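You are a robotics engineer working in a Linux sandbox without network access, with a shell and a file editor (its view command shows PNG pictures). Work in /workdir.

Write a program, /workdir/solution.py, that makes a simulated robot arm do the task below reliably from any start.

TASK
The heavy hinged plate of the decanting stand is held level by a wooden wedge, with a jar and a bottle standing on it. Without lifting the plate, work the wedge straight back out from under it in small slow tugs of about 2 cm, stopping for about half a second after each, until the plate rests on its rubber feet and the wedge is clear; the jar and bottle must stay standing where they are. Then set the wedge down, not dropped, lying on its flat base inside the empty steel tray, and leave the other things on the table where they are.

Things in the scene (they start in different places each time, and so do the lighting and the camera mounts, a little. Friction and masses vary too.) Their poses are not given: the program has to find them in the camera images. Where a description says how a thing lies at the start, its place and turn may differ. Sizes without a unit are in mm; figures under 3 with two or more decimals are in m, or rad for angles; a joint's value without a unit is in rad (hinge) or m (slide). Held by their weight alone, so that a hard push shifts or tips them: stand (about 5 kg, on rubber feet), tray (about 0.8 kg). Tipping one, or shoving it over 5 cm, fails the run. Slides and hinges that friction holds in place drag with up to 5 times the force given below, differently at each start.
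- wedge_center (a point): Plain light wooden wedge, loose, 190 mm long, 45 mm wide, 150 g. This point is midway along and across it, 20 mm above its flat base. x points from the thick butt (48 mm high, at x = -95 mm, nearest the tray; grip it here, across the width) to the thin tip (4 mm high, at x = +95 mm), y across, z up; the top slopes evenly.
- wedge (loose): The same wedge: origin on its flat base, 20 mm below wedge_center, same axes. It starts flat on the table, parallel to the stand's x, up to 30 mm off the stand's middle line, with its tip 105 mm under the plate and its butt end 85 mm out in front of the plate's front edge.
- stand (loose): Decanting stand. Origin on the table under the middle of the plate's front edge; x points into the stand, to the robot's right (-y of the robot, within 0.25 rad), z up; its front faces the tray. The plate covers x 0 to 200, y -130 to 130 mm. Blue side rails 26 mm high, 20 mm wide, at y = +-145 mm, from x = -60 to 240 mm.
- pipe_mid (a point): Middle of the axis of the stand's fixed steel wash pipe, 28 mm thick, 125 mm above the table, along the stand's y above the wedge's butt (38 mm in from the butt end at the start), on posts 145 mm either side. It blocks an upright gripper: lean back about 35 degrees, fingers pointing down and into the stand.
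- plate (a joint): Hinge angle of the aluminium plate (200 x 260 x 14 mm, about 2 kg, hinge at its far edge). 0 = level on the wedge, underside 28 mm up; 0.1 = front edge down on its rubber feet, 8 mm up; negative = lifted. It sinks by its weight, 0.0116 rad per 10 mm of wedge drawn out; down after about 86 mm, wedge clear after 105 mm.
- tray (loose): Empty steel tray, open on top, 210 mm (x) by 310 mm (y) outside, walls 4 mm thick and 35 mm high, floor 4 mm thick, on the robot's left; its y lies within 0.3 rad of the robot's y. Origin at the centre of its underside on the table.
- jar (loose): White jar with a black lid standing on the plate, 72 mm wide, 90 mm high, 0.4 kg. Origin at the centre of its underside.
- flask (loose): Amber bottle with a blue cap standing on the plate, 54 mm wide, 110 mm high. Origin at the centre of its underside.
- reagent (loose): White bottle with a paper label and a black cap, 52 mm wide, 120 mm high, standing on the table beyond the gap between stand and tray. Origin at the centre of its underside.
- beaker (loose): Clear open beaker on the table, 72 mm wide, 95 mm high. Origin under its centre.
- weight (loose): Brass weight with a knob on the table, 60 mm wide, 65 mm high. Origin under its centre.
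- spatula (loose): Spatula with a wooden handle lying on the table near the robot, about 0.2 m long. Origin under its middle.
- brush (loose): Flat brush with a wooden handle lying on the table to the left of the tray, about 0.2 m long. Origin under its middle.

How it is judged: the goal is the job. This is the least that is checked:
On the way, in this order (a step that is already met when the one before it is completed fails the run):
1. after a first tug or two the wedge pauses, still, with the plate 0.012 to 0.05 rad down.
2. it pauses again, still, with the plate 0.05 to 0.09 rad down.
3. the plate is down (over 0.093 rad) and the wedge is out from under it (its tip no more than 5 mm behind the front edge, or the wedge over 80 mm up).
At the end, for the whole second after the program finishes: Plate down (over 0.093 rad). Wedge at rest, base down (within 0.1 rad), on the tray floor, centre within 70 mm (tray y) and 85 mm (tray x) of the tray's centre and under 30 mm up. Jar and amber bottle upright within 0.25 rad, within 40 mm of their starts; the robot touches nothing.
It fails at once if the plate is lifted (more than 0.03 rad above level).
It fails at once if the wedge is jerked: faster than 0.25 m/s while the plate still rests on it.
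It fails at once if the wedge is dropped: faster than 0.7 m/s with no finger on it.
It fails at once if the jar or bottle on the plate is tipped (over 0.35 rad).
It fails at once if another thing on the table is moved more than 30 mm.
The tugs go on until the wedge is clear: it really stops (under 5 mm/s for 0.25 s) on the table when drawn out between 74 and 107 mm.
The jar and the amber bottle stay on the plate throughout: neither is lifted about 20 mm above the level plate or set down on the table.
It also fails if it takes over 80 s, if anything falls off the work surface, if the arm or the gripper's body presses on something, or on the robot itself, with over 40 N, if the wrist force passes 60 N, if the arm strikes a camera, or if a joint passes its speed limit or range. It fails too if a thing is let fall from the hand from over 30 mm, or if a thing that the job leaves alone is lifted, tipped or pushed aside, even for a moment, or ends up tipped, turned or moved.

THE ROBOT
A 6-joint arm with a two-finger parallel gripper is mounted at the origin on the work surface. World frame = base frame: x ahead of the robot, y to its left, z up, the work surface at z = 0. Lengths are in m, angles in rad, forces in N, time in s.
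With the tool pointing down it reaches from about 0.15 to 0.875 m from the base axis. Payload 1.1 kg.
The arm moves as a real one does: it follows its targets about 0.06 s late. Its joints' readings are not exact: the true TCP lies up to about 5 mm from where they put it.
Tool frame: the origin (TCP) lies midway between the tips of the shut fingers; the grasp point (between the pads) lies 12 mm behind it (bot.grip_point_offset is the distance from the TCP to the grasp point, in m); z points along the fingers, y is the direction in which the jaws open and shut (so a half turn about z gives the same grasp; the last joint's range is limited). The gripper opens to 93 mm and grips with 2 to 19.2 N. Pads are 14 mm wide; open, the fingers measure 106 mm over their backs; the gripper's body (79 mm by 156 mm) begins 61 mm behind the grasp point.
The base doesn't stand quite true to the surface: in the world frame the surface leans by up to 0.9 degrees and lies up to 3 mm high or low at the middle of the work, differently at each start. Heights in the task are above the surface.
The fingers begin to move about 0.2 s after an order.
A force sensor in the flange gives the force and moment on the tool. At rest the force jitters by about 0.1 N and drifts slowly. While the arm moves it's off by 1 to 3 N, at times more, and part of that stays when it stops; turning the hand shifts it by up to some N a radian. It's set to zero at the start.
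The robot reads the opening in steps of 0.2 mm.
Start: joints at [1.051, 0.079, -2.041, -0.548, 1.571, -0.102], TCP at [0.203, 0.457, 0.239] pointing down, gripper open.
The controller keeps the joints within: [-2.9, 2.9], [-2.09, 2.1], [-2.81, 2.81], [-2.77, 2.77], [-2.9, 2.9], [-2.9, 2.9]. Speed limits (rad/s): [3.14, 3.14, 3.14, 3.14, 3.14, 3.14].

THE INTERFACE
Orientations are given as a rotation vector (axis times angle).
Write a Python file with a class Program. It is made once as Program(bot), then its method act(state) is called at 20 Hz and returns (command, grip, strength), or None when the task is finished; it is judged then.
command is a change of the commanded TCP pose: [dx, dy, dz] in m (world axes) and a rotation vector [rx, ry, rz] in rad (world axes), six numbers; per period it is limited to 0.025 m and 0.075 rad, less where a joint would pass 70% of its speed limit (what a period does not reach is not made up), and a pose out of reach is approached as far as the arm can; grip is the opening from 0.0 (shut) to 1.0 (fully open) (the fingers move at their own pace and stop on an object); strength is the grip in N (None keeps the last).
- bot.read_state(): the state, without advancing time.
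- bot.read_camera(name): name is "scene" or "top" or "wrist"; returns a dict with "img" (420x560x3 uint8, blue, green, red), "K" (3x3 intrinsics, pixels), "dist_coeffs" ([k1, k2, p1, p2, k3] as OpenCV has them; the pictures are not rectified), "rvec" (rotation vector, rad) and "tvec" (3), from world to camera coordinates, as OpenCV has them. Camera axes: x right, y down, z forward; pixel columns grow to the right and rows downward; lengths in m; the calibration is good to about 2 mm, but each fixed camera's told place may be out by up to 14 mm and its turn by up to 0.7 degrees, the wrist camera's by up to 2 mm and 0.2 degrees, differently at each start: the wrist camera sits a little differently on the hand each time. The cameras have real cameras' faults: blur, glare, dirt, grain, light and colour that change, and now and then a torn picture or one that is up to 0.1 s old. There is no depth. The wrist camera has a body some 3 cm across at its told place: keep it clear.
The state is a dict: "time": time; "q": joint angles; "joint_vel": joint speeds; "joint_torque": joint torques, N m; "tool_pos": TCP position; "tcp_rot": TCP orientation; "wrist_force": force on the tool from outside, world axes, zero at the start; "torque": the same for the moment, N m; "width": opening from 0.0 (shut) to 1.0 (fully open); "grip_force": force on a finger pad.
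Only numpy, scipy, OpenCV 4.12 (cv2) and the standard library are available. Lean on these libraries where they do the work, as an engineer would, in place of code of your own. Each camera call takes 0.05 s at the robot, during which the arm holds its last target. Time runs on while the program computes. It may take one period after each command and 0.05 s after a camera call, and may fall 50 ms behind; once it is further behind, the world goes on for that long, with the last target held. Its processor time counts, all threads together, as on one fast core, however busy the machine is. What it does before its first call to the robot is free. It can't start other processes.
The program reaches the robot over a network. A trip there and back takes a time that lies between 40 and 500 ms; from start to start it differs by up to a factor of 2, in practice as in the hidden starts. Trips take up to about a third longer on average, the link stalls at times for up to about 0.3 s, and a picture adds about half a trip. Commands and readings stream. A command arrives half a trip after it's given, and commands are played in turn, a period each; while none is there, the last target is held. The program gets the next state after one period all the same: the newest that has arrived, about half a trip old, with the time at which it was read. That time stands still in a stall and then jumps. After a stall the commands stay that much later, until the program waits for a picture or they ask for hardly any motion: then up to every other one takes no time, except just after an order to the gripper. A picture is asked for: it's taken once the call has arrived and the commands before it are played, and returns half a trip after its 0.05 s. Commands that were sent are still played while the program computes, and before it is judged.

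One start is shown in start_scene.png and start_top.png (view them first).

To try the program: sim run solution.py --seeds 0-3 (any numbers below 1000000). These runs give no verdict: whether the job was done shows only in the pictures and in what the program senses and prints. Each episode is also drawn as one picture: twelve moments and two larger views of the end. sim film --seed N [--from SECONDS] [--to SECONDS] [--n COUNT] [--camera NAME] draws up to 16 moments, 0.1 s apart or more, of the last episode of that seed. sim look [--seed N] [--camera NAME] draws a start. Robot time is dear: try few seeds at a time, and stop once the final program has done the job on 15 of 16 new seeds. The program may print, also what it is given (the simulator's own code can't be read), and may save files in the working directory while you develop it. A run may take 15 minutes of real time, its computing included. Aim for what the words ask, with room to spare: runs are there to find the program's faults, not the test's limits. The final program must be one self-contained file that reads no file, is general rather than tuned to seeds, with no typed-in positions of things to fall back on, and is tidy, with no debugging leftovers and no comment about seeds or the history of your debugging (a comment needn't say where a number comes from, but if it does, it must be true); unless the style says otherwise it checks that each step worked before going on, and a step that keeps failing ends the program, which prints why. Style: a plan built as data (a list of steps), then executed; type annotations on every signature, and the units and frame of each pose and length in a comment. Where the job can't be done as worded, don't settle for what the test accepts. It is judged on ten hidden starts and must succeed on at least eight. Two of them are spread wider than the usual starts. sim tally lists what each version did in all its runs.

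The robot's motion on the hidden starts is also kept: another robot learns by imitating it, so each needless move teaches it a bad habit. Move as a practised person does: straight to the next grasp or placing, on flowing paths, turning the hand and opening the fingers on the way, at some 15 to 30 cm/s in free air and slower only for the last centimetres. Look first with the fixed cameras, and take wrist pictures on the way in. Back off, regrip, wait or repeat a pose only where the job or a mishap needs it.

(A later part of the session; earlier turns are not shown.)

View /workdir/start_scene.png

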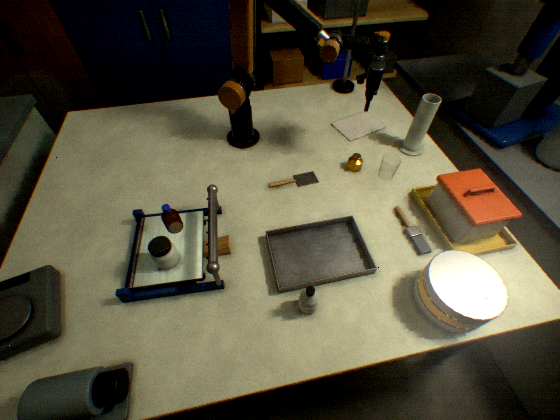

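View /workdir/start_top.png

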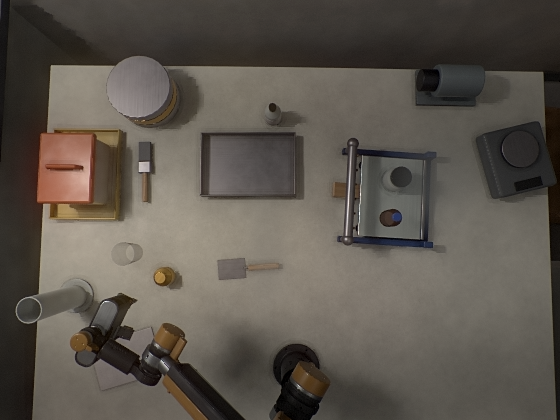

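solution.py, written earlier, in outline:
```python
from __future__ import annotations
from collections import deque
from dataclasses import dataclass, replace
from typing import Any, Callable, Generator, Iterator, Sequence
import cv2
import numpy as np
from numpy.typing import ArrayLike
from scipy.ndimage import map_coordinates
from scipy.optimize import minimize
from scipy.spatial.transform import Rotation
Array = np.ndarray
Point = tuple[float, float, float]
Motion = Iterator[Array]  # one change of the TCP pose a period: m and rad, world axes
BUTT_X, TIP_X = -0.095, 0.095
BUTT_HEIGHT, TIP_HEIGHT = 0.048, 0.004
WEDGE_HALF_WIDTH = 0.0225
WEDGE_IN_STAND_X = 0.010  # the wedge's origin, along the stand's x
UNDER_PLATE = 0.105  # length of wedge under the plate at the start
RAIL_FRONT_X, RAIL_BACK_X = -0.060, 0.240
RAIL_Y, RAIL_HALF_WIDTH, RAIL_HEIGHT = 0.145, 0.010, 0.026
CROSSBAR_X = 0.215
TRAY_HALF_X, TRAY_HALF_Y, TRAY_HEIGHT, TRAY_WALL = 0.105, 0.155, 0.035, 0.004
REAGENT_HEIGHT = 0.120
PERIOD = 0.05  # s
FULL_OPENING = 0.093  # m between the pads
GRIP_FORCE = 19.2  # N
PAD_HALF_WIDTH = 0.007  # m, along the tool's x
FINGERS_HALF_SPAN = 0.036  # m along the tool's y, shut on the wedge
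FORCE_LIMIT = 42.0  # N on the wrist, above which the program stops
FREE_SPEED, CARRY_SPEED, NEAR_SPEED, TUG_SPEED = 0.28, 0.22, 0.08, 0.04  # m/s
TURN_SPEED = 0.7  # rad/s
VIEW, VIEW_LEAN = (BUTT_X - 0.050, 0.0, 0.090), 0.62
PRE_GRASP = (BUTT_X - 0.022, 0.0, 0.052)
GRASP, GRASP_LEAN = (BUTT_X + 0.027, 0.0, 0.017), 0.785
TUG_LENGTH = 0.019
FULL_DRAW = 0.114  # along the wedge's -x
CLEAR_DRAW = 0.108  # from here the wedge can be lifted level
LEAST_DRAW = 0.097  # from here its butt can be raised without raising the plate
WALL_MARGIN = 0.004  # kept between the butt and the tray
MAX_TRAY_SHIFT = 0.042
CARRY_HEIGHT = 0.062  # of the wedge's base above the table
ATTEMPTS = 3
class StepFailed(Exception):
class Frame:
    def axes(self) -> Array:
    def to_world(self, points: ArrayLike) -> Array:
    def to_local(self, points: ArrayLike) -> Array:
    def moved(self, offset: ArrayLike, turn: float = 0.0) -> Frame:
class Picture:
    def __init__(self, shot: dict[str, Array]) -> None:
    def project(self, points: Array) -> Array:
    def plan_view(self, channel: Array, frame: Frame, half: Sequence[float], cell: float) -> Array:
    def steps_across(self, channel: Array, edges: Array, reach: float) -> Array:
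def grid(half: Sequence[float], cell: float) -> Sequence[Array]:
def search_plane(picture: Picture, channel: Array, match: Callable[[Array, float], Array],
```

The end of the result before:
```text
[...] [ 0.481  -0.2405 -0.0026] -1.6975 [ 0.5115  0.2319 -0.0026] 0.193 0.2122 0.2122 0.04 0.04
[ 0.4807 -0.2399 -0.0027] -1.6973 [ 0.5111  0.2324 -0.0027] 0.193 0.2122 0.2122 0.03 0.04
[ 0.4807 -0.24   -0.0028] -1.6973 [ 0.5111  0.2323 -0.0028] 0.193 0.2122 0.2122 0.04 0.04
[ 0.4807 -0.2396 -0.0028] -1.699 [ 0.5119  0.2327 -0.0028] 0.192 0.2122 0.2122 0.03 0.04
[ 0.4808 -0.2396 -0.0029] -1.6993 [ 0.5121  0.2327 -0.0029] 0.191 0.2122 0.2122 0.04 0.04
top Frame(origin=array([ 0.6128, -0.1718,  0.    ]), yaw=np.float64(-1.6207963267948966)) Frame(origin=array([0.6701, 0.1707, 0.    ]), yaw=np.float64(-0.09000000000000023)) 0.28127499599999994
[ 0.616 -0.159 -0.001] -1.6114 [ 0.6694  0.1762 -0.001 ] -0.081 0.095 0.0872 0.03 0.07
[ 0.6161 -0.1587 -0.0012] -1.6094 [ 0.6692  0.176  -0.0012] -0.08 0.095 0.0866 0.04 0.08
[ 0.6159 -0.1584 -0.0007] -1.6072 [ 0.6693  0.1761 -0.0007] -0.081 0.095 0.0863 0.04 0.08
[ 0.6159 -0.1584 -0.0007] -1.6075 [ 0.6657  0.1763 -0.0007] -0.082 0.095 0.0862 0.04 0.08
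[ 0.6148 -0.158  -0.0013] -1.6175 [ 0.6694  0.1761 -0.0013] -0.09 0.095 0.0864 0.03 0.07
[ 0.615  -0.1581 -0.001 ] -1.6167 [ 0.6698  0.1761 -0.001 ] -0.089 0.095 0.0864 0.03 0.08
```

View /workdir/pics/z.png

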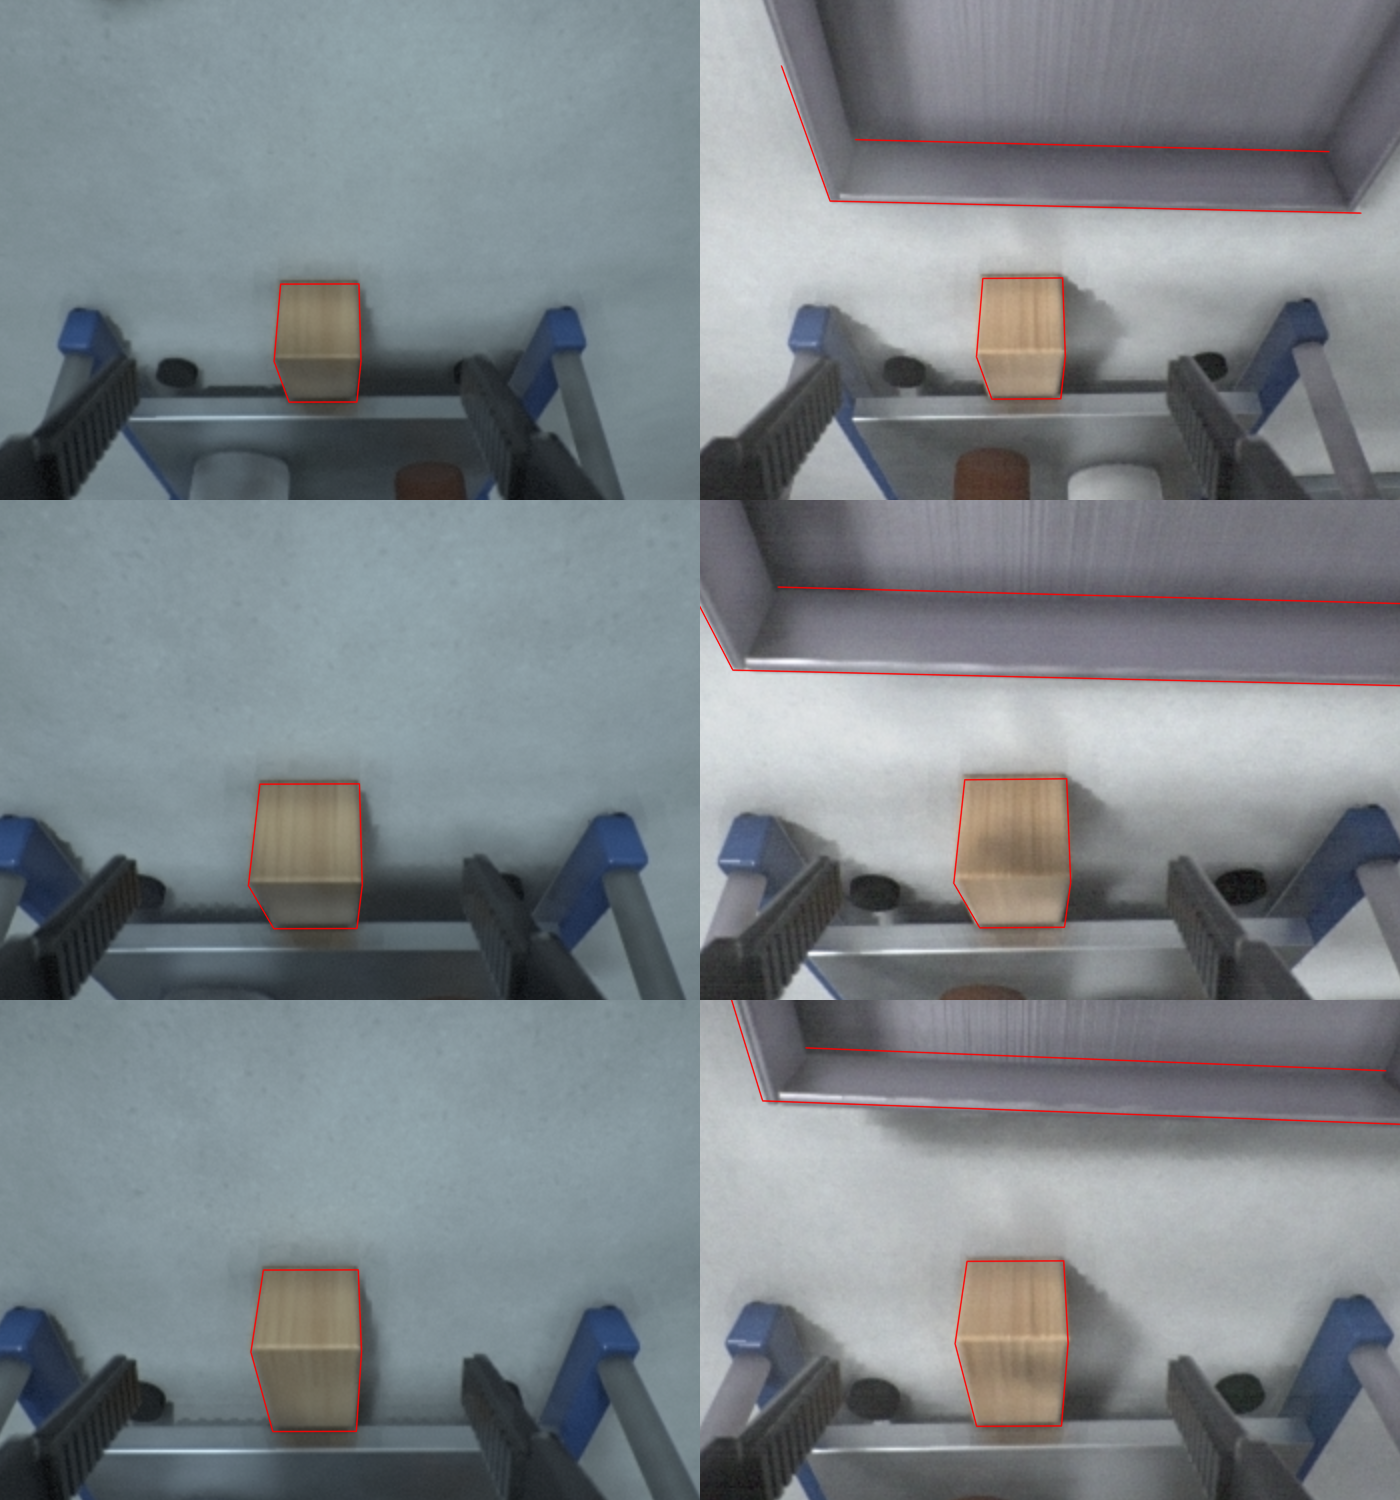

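```bash
cd /workdir; cat > dev/go.sh <<'E'
cat solution.py dev/wrap.py > dev/logged.py; sim run dev/logged.py --seeds $1 | tee -a data/runs.txt
E
cat > dev/show.py <<'E'
import pickle,sys,numpy as np,cv2
sys.path.insert(0,'.');from solution import *
np.set_printoptions(precision=1,suppress=True,linewidth=170,floatmode='fixed')
d=pickle.load(open(sys.argv[1],'rb'));w=Frame(*d['frames']['wedge']);k=int(sys.argv[2]) if len(sys.argv)>2 else 2
for st,p,o,n in d['log'][70::k]:
    print(f"{st['time']:.2f} {n}",w.to_local(p)*1e3,w.to_local(st['tool_pos'])*1e3,st['wrist_force']@w.axes,f"w{st['width']*93:.1f} g{st['grip_force']:.1f}",(st['torque']@w.axes)*10)
o=[c['img'] for n,i,c in d['pics'] if n=='wrist']+[d['end']['wrist']['img'],d['end']['top']['img']]
o+=[o[0]*0]*(-len(o)%3);cv2.imwrite('pics/z.png',np.vstack([np.hstack(o[i:i+3]) for i in range(0,len(o),3)]))
E
sh dev/go.sh 7; python3 dev/show.py $(ls -t data/run_*|head -1)
```

View /workdir/pics/z.png

```text
seed 7: ran (22.76 s, 0.27 s of it while the program computed)
  peaks (forces smoothed over 0.04 s; joint_speed as a share of its limit): {'wrist_N': 13.64, 'joint_speed': 0.2}
  printed:
    wedge Frame(origin=array([ 0.48238368, -0.24767303,  0.        ]), yaw=np.float64(-1.6907963267948967)) Frame(origin=array([ 0.48040675, -0.23996533, -0.00262776]), yaw=np.float64(-1.700155693651545)) 0.2122171459553475
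    tray Frame(origin=array([ 0.51215603,  0.23232532, -0.00262776]), yaw=np.float64(0.19064063314335145)) 0.2122171459553475
    Done
    /workdir/data/run_22515828.pkl
seed 7 drawn, picture: /workdir/pics/film_4_7.png
1 run
4.22 9 [-104.2    0.0   42.9] [-122.0    0.5   63.1] [ 0.2 -0.3 -2.1] w75.0 g0.0 [ 0.0  3.5 -0.1]
4.36 9 [-97.7   0.0  38.2] [-113.9   -0.3   49.0] [-1.7 -0.4 -1.9] w75.0 g0.0 [-0.0  3.9 -0.1]
4.45 9 [-91.2   0.0  33.6] [-107.9   -0.2   44.0] [-2.3  0.1 -2.6] w75.0 g0.0 [ 0.1  4.0 -0.2]
4.56 9 [-84.7  -0.0  28.9] [-101.3   -0.2   39.7] [-1.4 -0.9 -1.6] w75.0 g0.0 [ 0.0  3.9 -0.0]
4.65 9 [-78.2  -0.0  24.3] [-95.6   0.4  36.7] [-1.5 -0.8 -1.9] w75.0 g0.0 [ 0.2  4.0 -0.3]
4.75 9 [-72.7  -0.0  20.3] [-88.8   0.3  32.0] [-1.5 -0.5 -1.9] w75.0 g0.0 [-0.1  3.9 -0.3]
4.85 9 [-69.2  -0.0  17.9] [-82.2   0.3  27.3] [-1.5 -0.6 -2.1] w75.0 g0.0 [ 0.2  3.9 -0.3]
4.94 9 [-68.1  -0.0  17.1] [-76.3   0.2  23.1] [-1.2 -1.0 -1.6] w75.0 g0.0 [-0.0  3.7 -0.2]
5.04 9 [-68.0   0.0  17.0] [-71.3   0.0  19.5] [-1.5 -0.3 -1.9] w75.0 g0.0 [-0.0  3.7 -0.1]
5.15 9 [-68.0   0.0  17.0] [-68.7  -0.0  17.7] [-0.9 -0.4 -1.9] w75.0 g0.0 [ 0.1  4.0 -0.2]
5.25 9 [-68.0   0.0  17.0] [-68.4   0.2  17.7] [-1.1 -0.4 -1.5] w75.0 g0.0 [-0.0  3.8 -0.1]
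5.35 9 [-68.0   0.0  17.0] [-68.5   0.2  17.7] [-1.1 -1.1 -1.8] w75.0 g0.0 [-0.2  3.9 -0.2]
5.45 9 [-68.0   0.0  17.0] [-68.5   0.2  17.7] [-1.4 -0.8 -1.4] w75.0 g0.0 [-0.1  3.9 -0.3]
5.55 9 [-68.0   0.0  17.0] [-68.5   0.2  17.6] [-1.4 -0.5 -1.6] w56.7 g0.0 [-0.2  3.8 -0.1]
5.63 9 [-68.0   0.0  17.0] [-68.6   0.2  17.6] [-2.9 -1.4 -0.7] w44.9 g19.2 [-1.5  4.3 -1.0]
5.75 9 [-68.0   0.0  17.0] [-68.6   0.2  17.6] [-2.8 -1.0 -0.4] w44.9 g19.2 [-1.4  4.3 -1.0]
5.86 9 [-68.0   0.0  17.0] [-68.6   0.2  17.6] [-3.0 -1.3 -0.2] w44.9 g19.2 [-1.5  4.3 -1.0]
5.93 9 [-68.0   0.0  17.0] [-68.6   0.2  17.6] [-2.7 -1.5 -0.6] w44.9 g19.2 [-1.6  4.3 -1.0]
6.06 9 [-68.0   0.0  17.0] [-68.6   0.2  17.6] [-2.8 -1.5 -0.8] w44.9 g19.2 [-1.6  4.3 -1.2]
6.15 9 [-68.0   0.0  17.0] [-68.6   0.2  17.6] [-3.1 -0.8 -0.5] w44.9 g19.2 [-1.5  4.4 -1.1]
6.25 9 [-68.0   0.0  17.0] [-68.6   0.2  17.6] [-3.0 -1.4 -0.5] w44.9 g19.2 [-1.5  4.3 -1.0]
6.62 8 [-68.8   0.0  17.0] [-68.6   0.2  17.6] [-2.7 -1.4 -0.3] w44.9 g19.2 [-1.5  4.4 -1.0]
6.71 8 [-72.0   0.0  17.0] [-68.6   0.2  17.6] [-3.4 -0.9 -0.6] w44.9 g19.2 [-1.6  4.3 -1.0]
6.81 8 [-76.0   0.0  17.0] [-68.7   0.2  17.6] [ 1.1  0.2 -2.1] w44.9 g19.2 [0.5 2.1 2.2]
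6.92 8 [-80.0   0.0  17.0] [-71.0   0.1  17.6] [ 1.3 -0.5 -1.5] w44.9 g19.2 [-0.7  0.9 -0.2]
7.01 8 [-83.9   0.0  17.0] [-74.7   0.2  17.7] [ 1.1 -0.6 -2.7] w44.9 g19.2 [-0.7  2.0 -0.3]
7.10 8 [-86.5   0.0  17.0] [-78.6   0.2  17.7] [ 0.8 -0.7 -2.0] w44.9 g19.2 [-0.8  1.6 -0.1]
7.21 8 [-87.0   0.0  17.0] [-83.2   0.2  17.8] [ 1.4 -0.6 -2.1] w44.9 g19.2 [-0.7  1.4 -0.2]
7.31 8 [-87.0   0.0  17.0] [-86.4   0.1  17.8] [ 0.7 -0.2 -1.6] w44.9 g19.2 [-0.7  1.5 -0.0]
7.41 8 [-87.0   0.0  17.0] [-87.7   0.1  17.8] [ 1.0 -0.5 -1.5] w44.9 g19.2 [-0.7  1.3 -0.1]
7.47 8 [-87.0   0.0  17.0] [-87.8   0.1  17.8] [ 0.3 -1.2 -1.1] w44.9 g19.2 [-1.7  0.8 -0.9]
7.84 8 [-87.0   0.0  17.0] [-87.8   0.1  17.8] [ 0.5 -2.7 -0.4] w44.9 g19.2 [-3.3  0.4 -2.4]
7.97 7 [-87.8  -0.0  17.0] [-87.8   0.2  17.8] [-0.1 -2.7  0.2] w44.9 g19.2 [-3.6  0.1 -3.2]
8.07 7 [-91.0   0.0  17.0] [-87.8   0.2  17.8] [ 0.2 -2.7 -0.2] w44.9 g19.2 [-3.8  0.3 -3.3]
8.17 7 [-95.0   0.0  17.0] [-87.8   0.2  17.8] [ 0.7 -2.7  0.6] w44.9 g19.2 [-3.6 -1.7 -2.5]
8.27 7 [-99.0   0.0  17.0] [-89.5   0.5  17.8] [ 2.1 -0.7  0.1] w44.9 g19.2 [-2.1 -1.5 -0.3]
8.37 7 [-102.9    0.0   17.0] [-93.6   0.5  17.9] [ 1.6  0.0 -1.4] w44.9 g19.2 [-1.9 -1.0 -0.0]
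8.47 7 [-105.5   -0.0   17.0] [-98.0   0.5  18.0] [ 1.0 -0.3 -0.5] w44.9 g19.2 [-2.1 -1.4 -0.0]
8.56 7 [-106.0   -0.0   17.0] [-101.5    0.5   18.0] [ 1.4 -0.0  0.2] w44.9 g19.2 [-2.2 -1.9 -0.0]
8.67 7 [-106.0   -0.0   17.0] [-105.3    0.5   18.0] [ 1.5 -0.6  0.4] w44.9 g19.2 [-2.3 -2.1 -0.2]
8.77 7 [-106.0   -0.0   17.0] [-106.7    0.5   18.1] [ 2.2 -0.6  0.2] w44.9 g19.2 [-2.3 -2.4  0.1]
8.87 7 [-106.0   -0.0   17.0] [-106.7    0.5   18.1] [ 1.3 -0.5  0.7] w44.9 g19.2 [-2.5 -2.6  0.2]
9.22 7 [-106.0   -0.0   17.0] [-106.7    0.5   18.1] [ 1.9 -0.8  1.5] w44.9 g19.2 [-2.5 -3.7  0.1]
9.32 6 [-106.8   -0.0   17.0] [-106.7    0.5   18.1] [ 1.6 -0.9  1.2] w44.9 g19.2 [-2.5 -3.7  0.2]
9.42 6 [-110.0    0.0   17.0] [-106.7    0.5   18.1] [ 1.7 -1.0  1.4] w44.9 g19.2 [-2.6 -3.9 -0.1]
9.52 6 [-114.0    0.0   17.0] [-106.7    0.5   18.0] [ 2.6 -0.0  2.5] w44.9 g19.2 [-1.9 -6.0  2.2]
9.62 6 [-118.0    0.0   17.0] [-108.5    0.5   18.1] [ 1.8 -0.5  3.9] w44.9 g19.2 [-2.9 -7.1  0.5]
9.72 6 [-121.9    0.0   17.0] [-112.6    0.4   18.1] [ 2.4 -0.8  3.3] w44.9 g19.2 [-3.0 -6.8 -0.1]
9.81 6 [-124.5    0.0   17.0] [-116.0    0.4   18.2] [ 2.7 -0.4  3.1] w44.9 g19.2 [-2.7 -6.6 -0.2]
9.91 6 [-125.0   -0.0   17.0] [-120.0    0.4   18.2] [ 2.1 -0.3  4.0] w44.9 g19.2 [-3.0 -6.9 -0.1]
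10.00 6 [-125.0   -0.0   17.0] [-123.2    0.4   18.3] [ 1.6 -0.7  3.5] w44.9 g19.2 [-3.1 -6.8 -0.4]
10.12 6 [-125.0   -0.0   17.0] [-124.9    0.5   18.3] [ 1.6 -0.8  4.0] w44.9 g19.2 [-2.9 -6.8 -0.2]
10.22 6 [-125.0   -0.0   17.0] [-124.9    0.5   18.3] [ 1.8 -1.1  3.7] w44.9 g19.2 [-3.1 -7.0 -0.1]
10.57 6 [-125.0   -0.0   17.0] [-124.9    0.5   18.3] [ 2.2 -1.0  3.6] w44.9 g19.2 [-3.1 -7.1  0.0]
10.65 5 [-125.8   -0.0   17.0] [-124.9    0.5   18.3] [ 2.0 -0.7  3.8] w44.9 g19.2 [-3.3 -7.2 -0.0]
10.78 5 [-129.0    0.0   17.0] [-124.9    0.5   18.3] [ 2.1 -0.9  3.7] w44.9 g19.2 [-3.1 -7.1 -0.1]
10.88 5 [-133.0    0.0   17.0] [-125.2    0.5   18.3] [ 2.6 -0.6  3.6] w44.9 g19.2 [-3.0 -7.6  0.2]
10.97 5 [-137.0    0.0   17.0] [-126.9    0.5   18.3] [ 2.3 -0.3  3.9] w44.9 g19.2 [-3.0 -7.9  0.1]
11.07 5 [-140.9    0.0   17.0] [-130.7    0.5   18.3] [ 2.0 -0.2  4.0] w44.9 g19.2 [-3.1 -8.0 -0.2]
11.17 5 [-143.5    0.0   17.0] [-134.6    0.5   18.4] [ 2.5 -1.1  4.4] w44.9 g19.2 [-3.1 -7.9 -0.1]
11.28 5 [-144.0    0.0   17.0] [-138.9    0.6   18.4] [ 2.5 -0.6  4.9] w44.9 g19.2 [-3.4 -8.2 -0.1]
11.37 5 [-144.0    0.0   17.0] [-142.1    0.6   18.5] [ 2.3 -0.8  4.0] w44.9 g19.2 [-3.5 -8.0 -0.3]
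11.37 5 [-144.0    0.0   17.0] [-142.1    0.6   18.5] [ 2.3 -0.8  4.0] w44.9 g19.2 [-3.5 -8.0 -0.3]
11.37 5 [-144.0    0.0   17.0] [-142.1    0.6   18.5] [ 2.3 -0.8  4.0] w44.9 g19.2 [-3.5 -8.0 -0.3]
11.93 5 [-144.0    0.0   17.0] [-143.8    0.6   18.5] [2.3 0.1 4.6] w44.9 g19.2 [-3.5 -8.3  0.0]
12.09 4 [-144.8    0.0   17.0] [-143.8    0.6   18.5] [ 2.5 -0.2  4.9] w44.9 g19.2 [-3.8 -8.3 -0.0]
12.19 4 [-148.0    0.0   17.0] [-143.8    0.6   18.5] [ 2.7 -0.1  5.0] w44.9 g19.2 [-3.6 -8.3  0.1]
12.29 4 [-152.0    0.0   17.0] [-143.9    0.6   18.5] [ 3.4 -0.1  5.0] w44.9 g19.2 [-3.3 -9.6  0.5]
12.38 4 [-156.0    0.0   17.0] [-145.1    0.6   18.5] [ 2.6 -0.6  5.0] w44.9 g19.2 [-3.5 -8.8  0.2]
12.48 4 [-159.9    0.0   17.0] [-149.0    0.7   18.6] [ 2.6 -1.2  4.9] w44.9 g19.2 [-3.8 -9.0 -0.3]
12.59 4 [-162.5    0.0   17.0] [-154.0    1.0   18.7] [ 0.3 -0.6  3.8] w44.9 g19.2 [-1.4 -6.5  0.3]
12.69 4 [-163.0    0.0   17.0] [-158.2    1.1   18.7] [ 0.2 -0.9  5.1] w44.9 g19.2 [-1.5 -6.8  0.1]
12.79 4 [-163.0    0.0   17.0] [-161.7    1.1   18.8] [ 0.6 -0.4  4.7] w44.9 g19.2 [-1.7 -6.5  0.3]
12.87 4 [-163.0    0.0   17.0] [-163.2    1.2   18.8] [ 0.0 -0.9  4.7] w44.9 g19.2 [-1.4 -6.4  0.4]
12.99 4 [-163.0    0.0   17.0] [-163.5    1.2   18.8] [ 0.5 -0.4  4.9] w44.9 g19.2 [-1.5 -6.6  0.4]
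13.36 4 [-163.0    0.0   17.0] [-163.5    1.2   18.8] [ 0.2 -0.7  5.0] w44.9 g19.2 [-1.6 -6.7  0.4]
13.47 3 [-163.8    0.0   17.0] [-163.5    1.2   18.8] [ 0.5 -0.4  5.0] w44.9 g19.2 [-1.6 -6.9  0.4]
13.57 3 [-167.0    0.0   17.0] [-163.5    1.2   18.8] [ 0.5 -0.1  5.1] w44.9 g19.2 [-1.6 -6.8  0.5]
13.66 3 [-171.0    0.0   17.0] [-163.6    1.2   18.8] [ 1.0 -0.7  5.6] w44.9 g19.2 [-1.8 -8.0  0.3]
13.73 3 [-175.0    0.0   17.0] [-164.4    1.2   18.8] [ 1.5 -0.7  5.2] w44.9 g19.2 [-1.5 -7.4  0.4]
13.87 3 [-178.9    0.0   17.0] [-168.9    1.2   18.8] [ 0.9 -0.4  4.9] w44.9 g19.2 [-1.5 -7.7  0.2]
13.97 3 [-181.5    0.0   17.0] [-173.1    1.3   18.9] [1.0 0.0 4.9] w44.9 g19.2 [-1.4 -7.7  0.2]
14.05 3 [-182.0    0.0   17.0] [-176.5    1.3   18.9] [ 1.2 -0.2  5.3] w44.9 g19.2 [-1.5 -7.6  0.3]
14.18 3 [-182.0    0.0   17.0] [-180.9    1.4   19.0] [ 1.2 -0.7  5.8] w44.9 g19.2 [-1.7 -7.5  0.2]
14.27 3 [-182.0    0.0   17.0] [-182.3    1.4   19.0] [ 0.8 -1.0  5.3] w44.9 g19.2 [-1.6 -7.6  0.3]
14.37 3 [-182.0    0.0   17.0] [-182.4    1.4   19.0] [ 1.0 -0.9  5.4] w44.9 g19.2 [-1.9 -7.8  0.4]
14.72 3 [-182.0    0.0   17.0] [-182.4    1.4   19.0] [ 1.0 -0.6  6.0] w44.9 g19.2 [-1.7 -7.8  0.4]
14.82 2 [-182.0    0.0   17.8] [-182.4    1.4   19.0] [ 1.1 -0.4  6.1] w44.9 g19.2 [-1.7 -8.0  0.5]
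14.92 2 [-182.0    0.0   22.4] [-182.4    1.4   19.0] [ 1.0 -0.4  6.1] w44.9 g19.2 [-1.7 -7.8  0.4]
15.03 2 [-182.0    0.0   32.8] [-182.5    1.3   19.0] [ 0.6 -0.2  4.5] w44.9 g19.2 [-0.7 -5.9  1.3]
15.12 2 [-182.0    0.0   47.0] [-183.3    0.2   19.2] [-1.1 -0.0 -3.4] w44.9 g19.2 [0.4 4.7 0.2]
15.22 2 [-182.9   -0.1   61.4] [-183.3   -1.0   24.5] [-1.2  0.2 -4.3] w44.9 g19.2 [-0.1  6.8 -0.1]
15.32 2 [-188.7   -1.0   72.4] [-183.2   -0.7   38.5] [-0.7  0.5 -3.6] w44.9 g19.2 [-0.1  6.3 -0.2]
15.42 2 [-202.7   -3.0   77.8] [-183.3    0.4   50.5] [-1.9 -0.1 -4.0] w44.9 g19.2 [0.4 6.7 0.2]
15.53 2 [-222.7   -5.8   79.0] [-184.7   -0.5   64.3] [-0.9 -1.4 -3.9] w44.9 g19.2 [-0.1  6.0 -0.2]
15.62 2 [-244.4   -8.9   79.0] [-191.8   -1.7   74.7] [ 0.5 -0.1 -3.5] w44.9 g19.2 [ 0.1  5.3 -0.1]
15.72 2 [-266.2  -12.1   79.0] [-207.3   -4.4   78.8] [-0.1  1.1 -4.1] w44.9 g19.2 [-0.2  5.6 -0.0]
15.82 2 [-288.0  -15.2   79.0] [-228.2   -7.6   79.2] [ 0.1 -0.1 -4.0] w44.9 g19.2 [-0.1  6.3 -0.1]
15.93 2 [-309.8  -18.3   79.0] [-250.2  -10.9   78.8] [-1.3 -1.7 -4.0] w44.9 g19.2 [-0.6  6.2 -0.0]
16.02 2 [-331.5  -21.4   79.0] [-272.1  -14.1   78.8] [-1.1 -2.2 -2.4] w44.9 g19.2 [-0.7  6.4 -0.2]
16.12 2 [-353.3  -24.5   79.0] [-292.1  -16.8   79.4] [-1.7 -0.8 -2.7] w44.9 g19.2 [-0.6  6.5 -0.1]
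16.21 2 [-375.1  -27.6   79.0] [-312.2  -19.3   80.3] [-0.2 -0.4 -3.9] w44.9 g19.2 [-0.8  6.1 -0.1]
16.33 2 [-396.9  -30.8   79.0] [-339.4  -23.2   80.5] [-0.4 -1.6 -4.5] w44.9 g19.2 [-1.0  6.4 -0.1]
16.43 2 [-418.7  -33.9   79.0] [-359.3  -26.1   80.5] [-0.5  0.1 -3.0] w44.9 g19.2 [-0.9  6.2 -0.3]
16.53 2 [-440.4  -37.0   79.0] [-382.8  -29.5   80.5] [-1.8 -0.1 -3.2] w44.9 g19.2 [-1.2  6.1 -0.1]
16.62 2 [-462.2  -40.1   79.0] [-402.7  -32.3   80.5] [-1.7 -0.8 -3.7] w44.9 g19.2 [-1.2  6.2 -0.0]
16.73 2 [-484.0  -43.2   79.0] [-426.3  -35.7   80.5] [-1.5 -0.1 -3.6] w44.9 g19.2 [-1.5  6.1 -0.1]
16.82 2 [-505.4  -46.3   78.8] [-446.2  -38.6   80.5] [-1.8 -0.6 -3.2] w44.9 g19.2 [-1.5  6.1 -0.1]
16.92 2 [-523.4  -48.9   76.7] [-466.2  -41.4   80.6] [-1.2 -2.4 -3.2] w44.9 g19.2 [-1.6  6.1 -0.1]
17.02 2 [-533.8  -50.4   70.4] [-487.9  -44.5   80.6] [-0.9 -0.9 -2.7] w44.9 g19.2 [-1.8  6.2 -0.2]
17.12 2 [-536.8  -50.8   60.1] [-510.8  -47.7   80.2] [-2.4 -1.1 -3.0] w44.9 g19.2 [-1.8  6.1 -0.1]
17.23 2 [-537.0  -50.8   48.7] [-527.7  -50.0   77.6] [-2.1 -1.7 -1.9] w44.9 g19.2 [-2.0  6.3 -0.2]
17.33 2 [-537.0  -50.8   39.6] [-536.5  -51.2   69.0] [-2.0 -1.6 -3.1] w44.9 g19.2 [-2.3  6.2 -0.2]
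17.43 2 [-537.0  -50.8   34.4] [-537.5  -51.2   58.1] [-0.8 -1.4 -3.1] w44.9 g19.2 [-2.1  6.0 -0.2]
17.53 2 [-537.0  -50.8   32.2] [-537.7  -51.1   45.7] [-2.2 -1.7 -4.0] w44.9 g19.2 [-2.1  6.1 -0.0]
17.62 2 [-537.0  -50.8   30.7] [-537.6  -51.1   38.0] [-1.3 -0.8 -3.4] w44.9 g19.2 [-2.0  6.4 -0.1]
17.72 2 [-537.0  -50.8   29.2] [-537.6  -51.1   34.0] [-1.4 -1.3 -3.8] w44.9 g19.2 [-2.3  6.1 -0.2]
17.81 2 [-537.0  -50.8   27.7] [-537.8  -50.9   32.5] [-1.3 -1.6 -3.6] w44.9 g19.2 [-2.2  6.1 -0.3]
17.93 2 [-537.0  -50.8   26.2] [-537.9  -50.7   31.3] [-2.0 -1.5 -3.3] w44.9 g19.2 [-2.2  6.2 -0.2]
18.02 2 [-537.0  -50.8   24.7] [-537.7  -50.7   29.7] [-1.3 -1.3 -2.5] w44.9 g19.2 [-2.1  6.0 -0.2]
18.12 2 [-537.0  -50.8   23.2] [-537.6  -50.6   28.1] [-1.7 -2.0 -3.0] w44.9 g19.2 [-2.0  5.7 -0.3]
18.22 2 [-537.0  -50.8   21.7] [-537.5  -50.5   26.8] [-1.1 -1.5 -2.3] w44.9 g19.2 [-1.6  4.2 -0.4]
18.31 2 [-537.0  -50.8   21.7] [-537.8  -49.6   26.7] [-0.2 -2.2  4.9] w44.9 g19.2 [-1.1 -5.8 -2.2]
18.43 2 [-537.0  -50.8   21.7] [-538.6  -48.3   26.7] [-0.4 -3.7 10.8] w44.9 g19.2 [ -1.6 -13.1  -3.2]
18.52 2 [-537.0  -50.8   21.7] [-539.0  -47.6   26.8] [-0.4 -3.4 11.6] w44.9 g19.2 [ -1.2 -15.3  -3.3]
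18.62 2 [-537.0  -50.8   21.7] [-539.0  -47.6   26.8] [ 0.1 -3.2 11.5] w44.9 g19.2 [ -1.4 -15.2  -3.2]
18.73 2 [-537.0  -50.8   21.7] [-539.0  -47.6   26.8] [ 0.2 -3.4 11.4] w44.9 g19.2 [ -1.3 -15.2  -3.1]
18.82 2 [-537.0  -50.8   21.7] [-539.0  -47.6   26.8] [ 0.2 -3.3 11.7] w44.9 g19.2 [ -1.3 -15.1  -3.1]
19.18 1 [-537.0  -50.8   21.7] [-539.0  -47.6   26.8] [ 0.2 -3.1 11.4] w44.9 g19.2 [ -1.2 -15.1  -3.1]
19.27 1 [-537.0  -50.8   21.7] [-539.0  -47.6   26.8] [ 0.4 -3.5 11.8] w44.9 g19.2 [ -1.4 -15.1  -3.2]
19.38 1 [-537.0  -50.8   21.7] [-539.0  -47.6   26.8] [-0.0 -3.3 11.6] w44.9 g19.2 [ -1.3 -14.9  -3.1]
19.48 1 [-537.0  -50.8   21.7] [-539.0  -47.6   26.8] [-0.1 -3.2 11.4] w44.9 g19.2 [ -1.2 -15.2  -3.2]
19.57 1 [-537.0  -50.8   21.7] [-538.5  -49.5   23.8] [-1.6 -1.6 -2.1] w61.0 g0.0 [-1.5  3.7 -0.3]
19.68 1 [-537.0  -50.8   21.7] [-538.0  -50.0   22.6] [-1.7 -1.6 -2.0] w71.0 g0.0 [-1.6  3.8 -0.2]
19.77 1 [-537.0  -50.8   21.7] [-537.8  -50.2   22.4] [-1.7 -2.0 -2.3] w71.9 g0.0 [-1.5  3.7 -0.2]
19.87 1 [-537.0  -50.8   21.7] [-537.7  -50.4   22.3] [-1.8 -1.3 -2.0] w72.1 g0.0 [-1.4  3.8 -0.2]
19.95 0 [-537.3  -50.9   22.6] [-537.6  -50.5   22.3] [-1.8 -1.9 -1.7] w72.1 g0.0 [-1.4  3.7 -0.3]
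20.07 0 [-538.8  -51.4   27.9] [-537.6  -50.5   22.2] [-1.7 -1.2 -1.6] w72.1 g0.0 [-1.5  3.8 -0.4]
20.18 0 [-542.2  -52.6   39.8] [-537.4  -50.7   22.2] [-1.8 -1.1 -1.5] w72.1 g0.0 [-1.5  3.7 -0.2]
20.28 0 [-546.9  -54.1   56.1] [-536.6  -51.7   23.1] [-1.6 -0.8 -2.3] w72.1 g0.0 [-1.4  3.9 -0.2]
20.38 0 [-551.8  -55.7   73.3] [-538.3  -52.7   30.8] [-1.4 -1.5 -3.2] w72.1 g0.0 [-1.5  4.0 -0.3]
20.46 0 [-556.7  -57.4   90.5] [-542.3  -53.3   43.4] [-1.1 -1.9 -3.0] w72.1 g0.0 [-1.4  3.7 -0.1]
20.56 0 [-561.2  -58.8  106.0] [-547.6  -54.6   61.1] [-1.1 -2.1 -2.1] w72.1 g0.0 [-1.1  3.8 -0.3]
20.68 0 [-564.1  -59.8  116.4] [-553.7  -56.4   81.6] [-1.1 -1.2 -2.0] w72.1 g0.0 [-1.2  3.7 -0.3]
20.77 0 [-565.3  -60.2  120.4] [-558.2  -57.8   97.1] [-1.4 -1.3 -1.4] w72.1 g0.0 [-1.3  3.8 -0.3]
20.88 0 [-565.5  -60.3  121.0] [-562.7  -58.9  112.3] [-1.5 -1.5 -1.2] w72.1 g0.0 [-1.4  3.5 -0.2]
```

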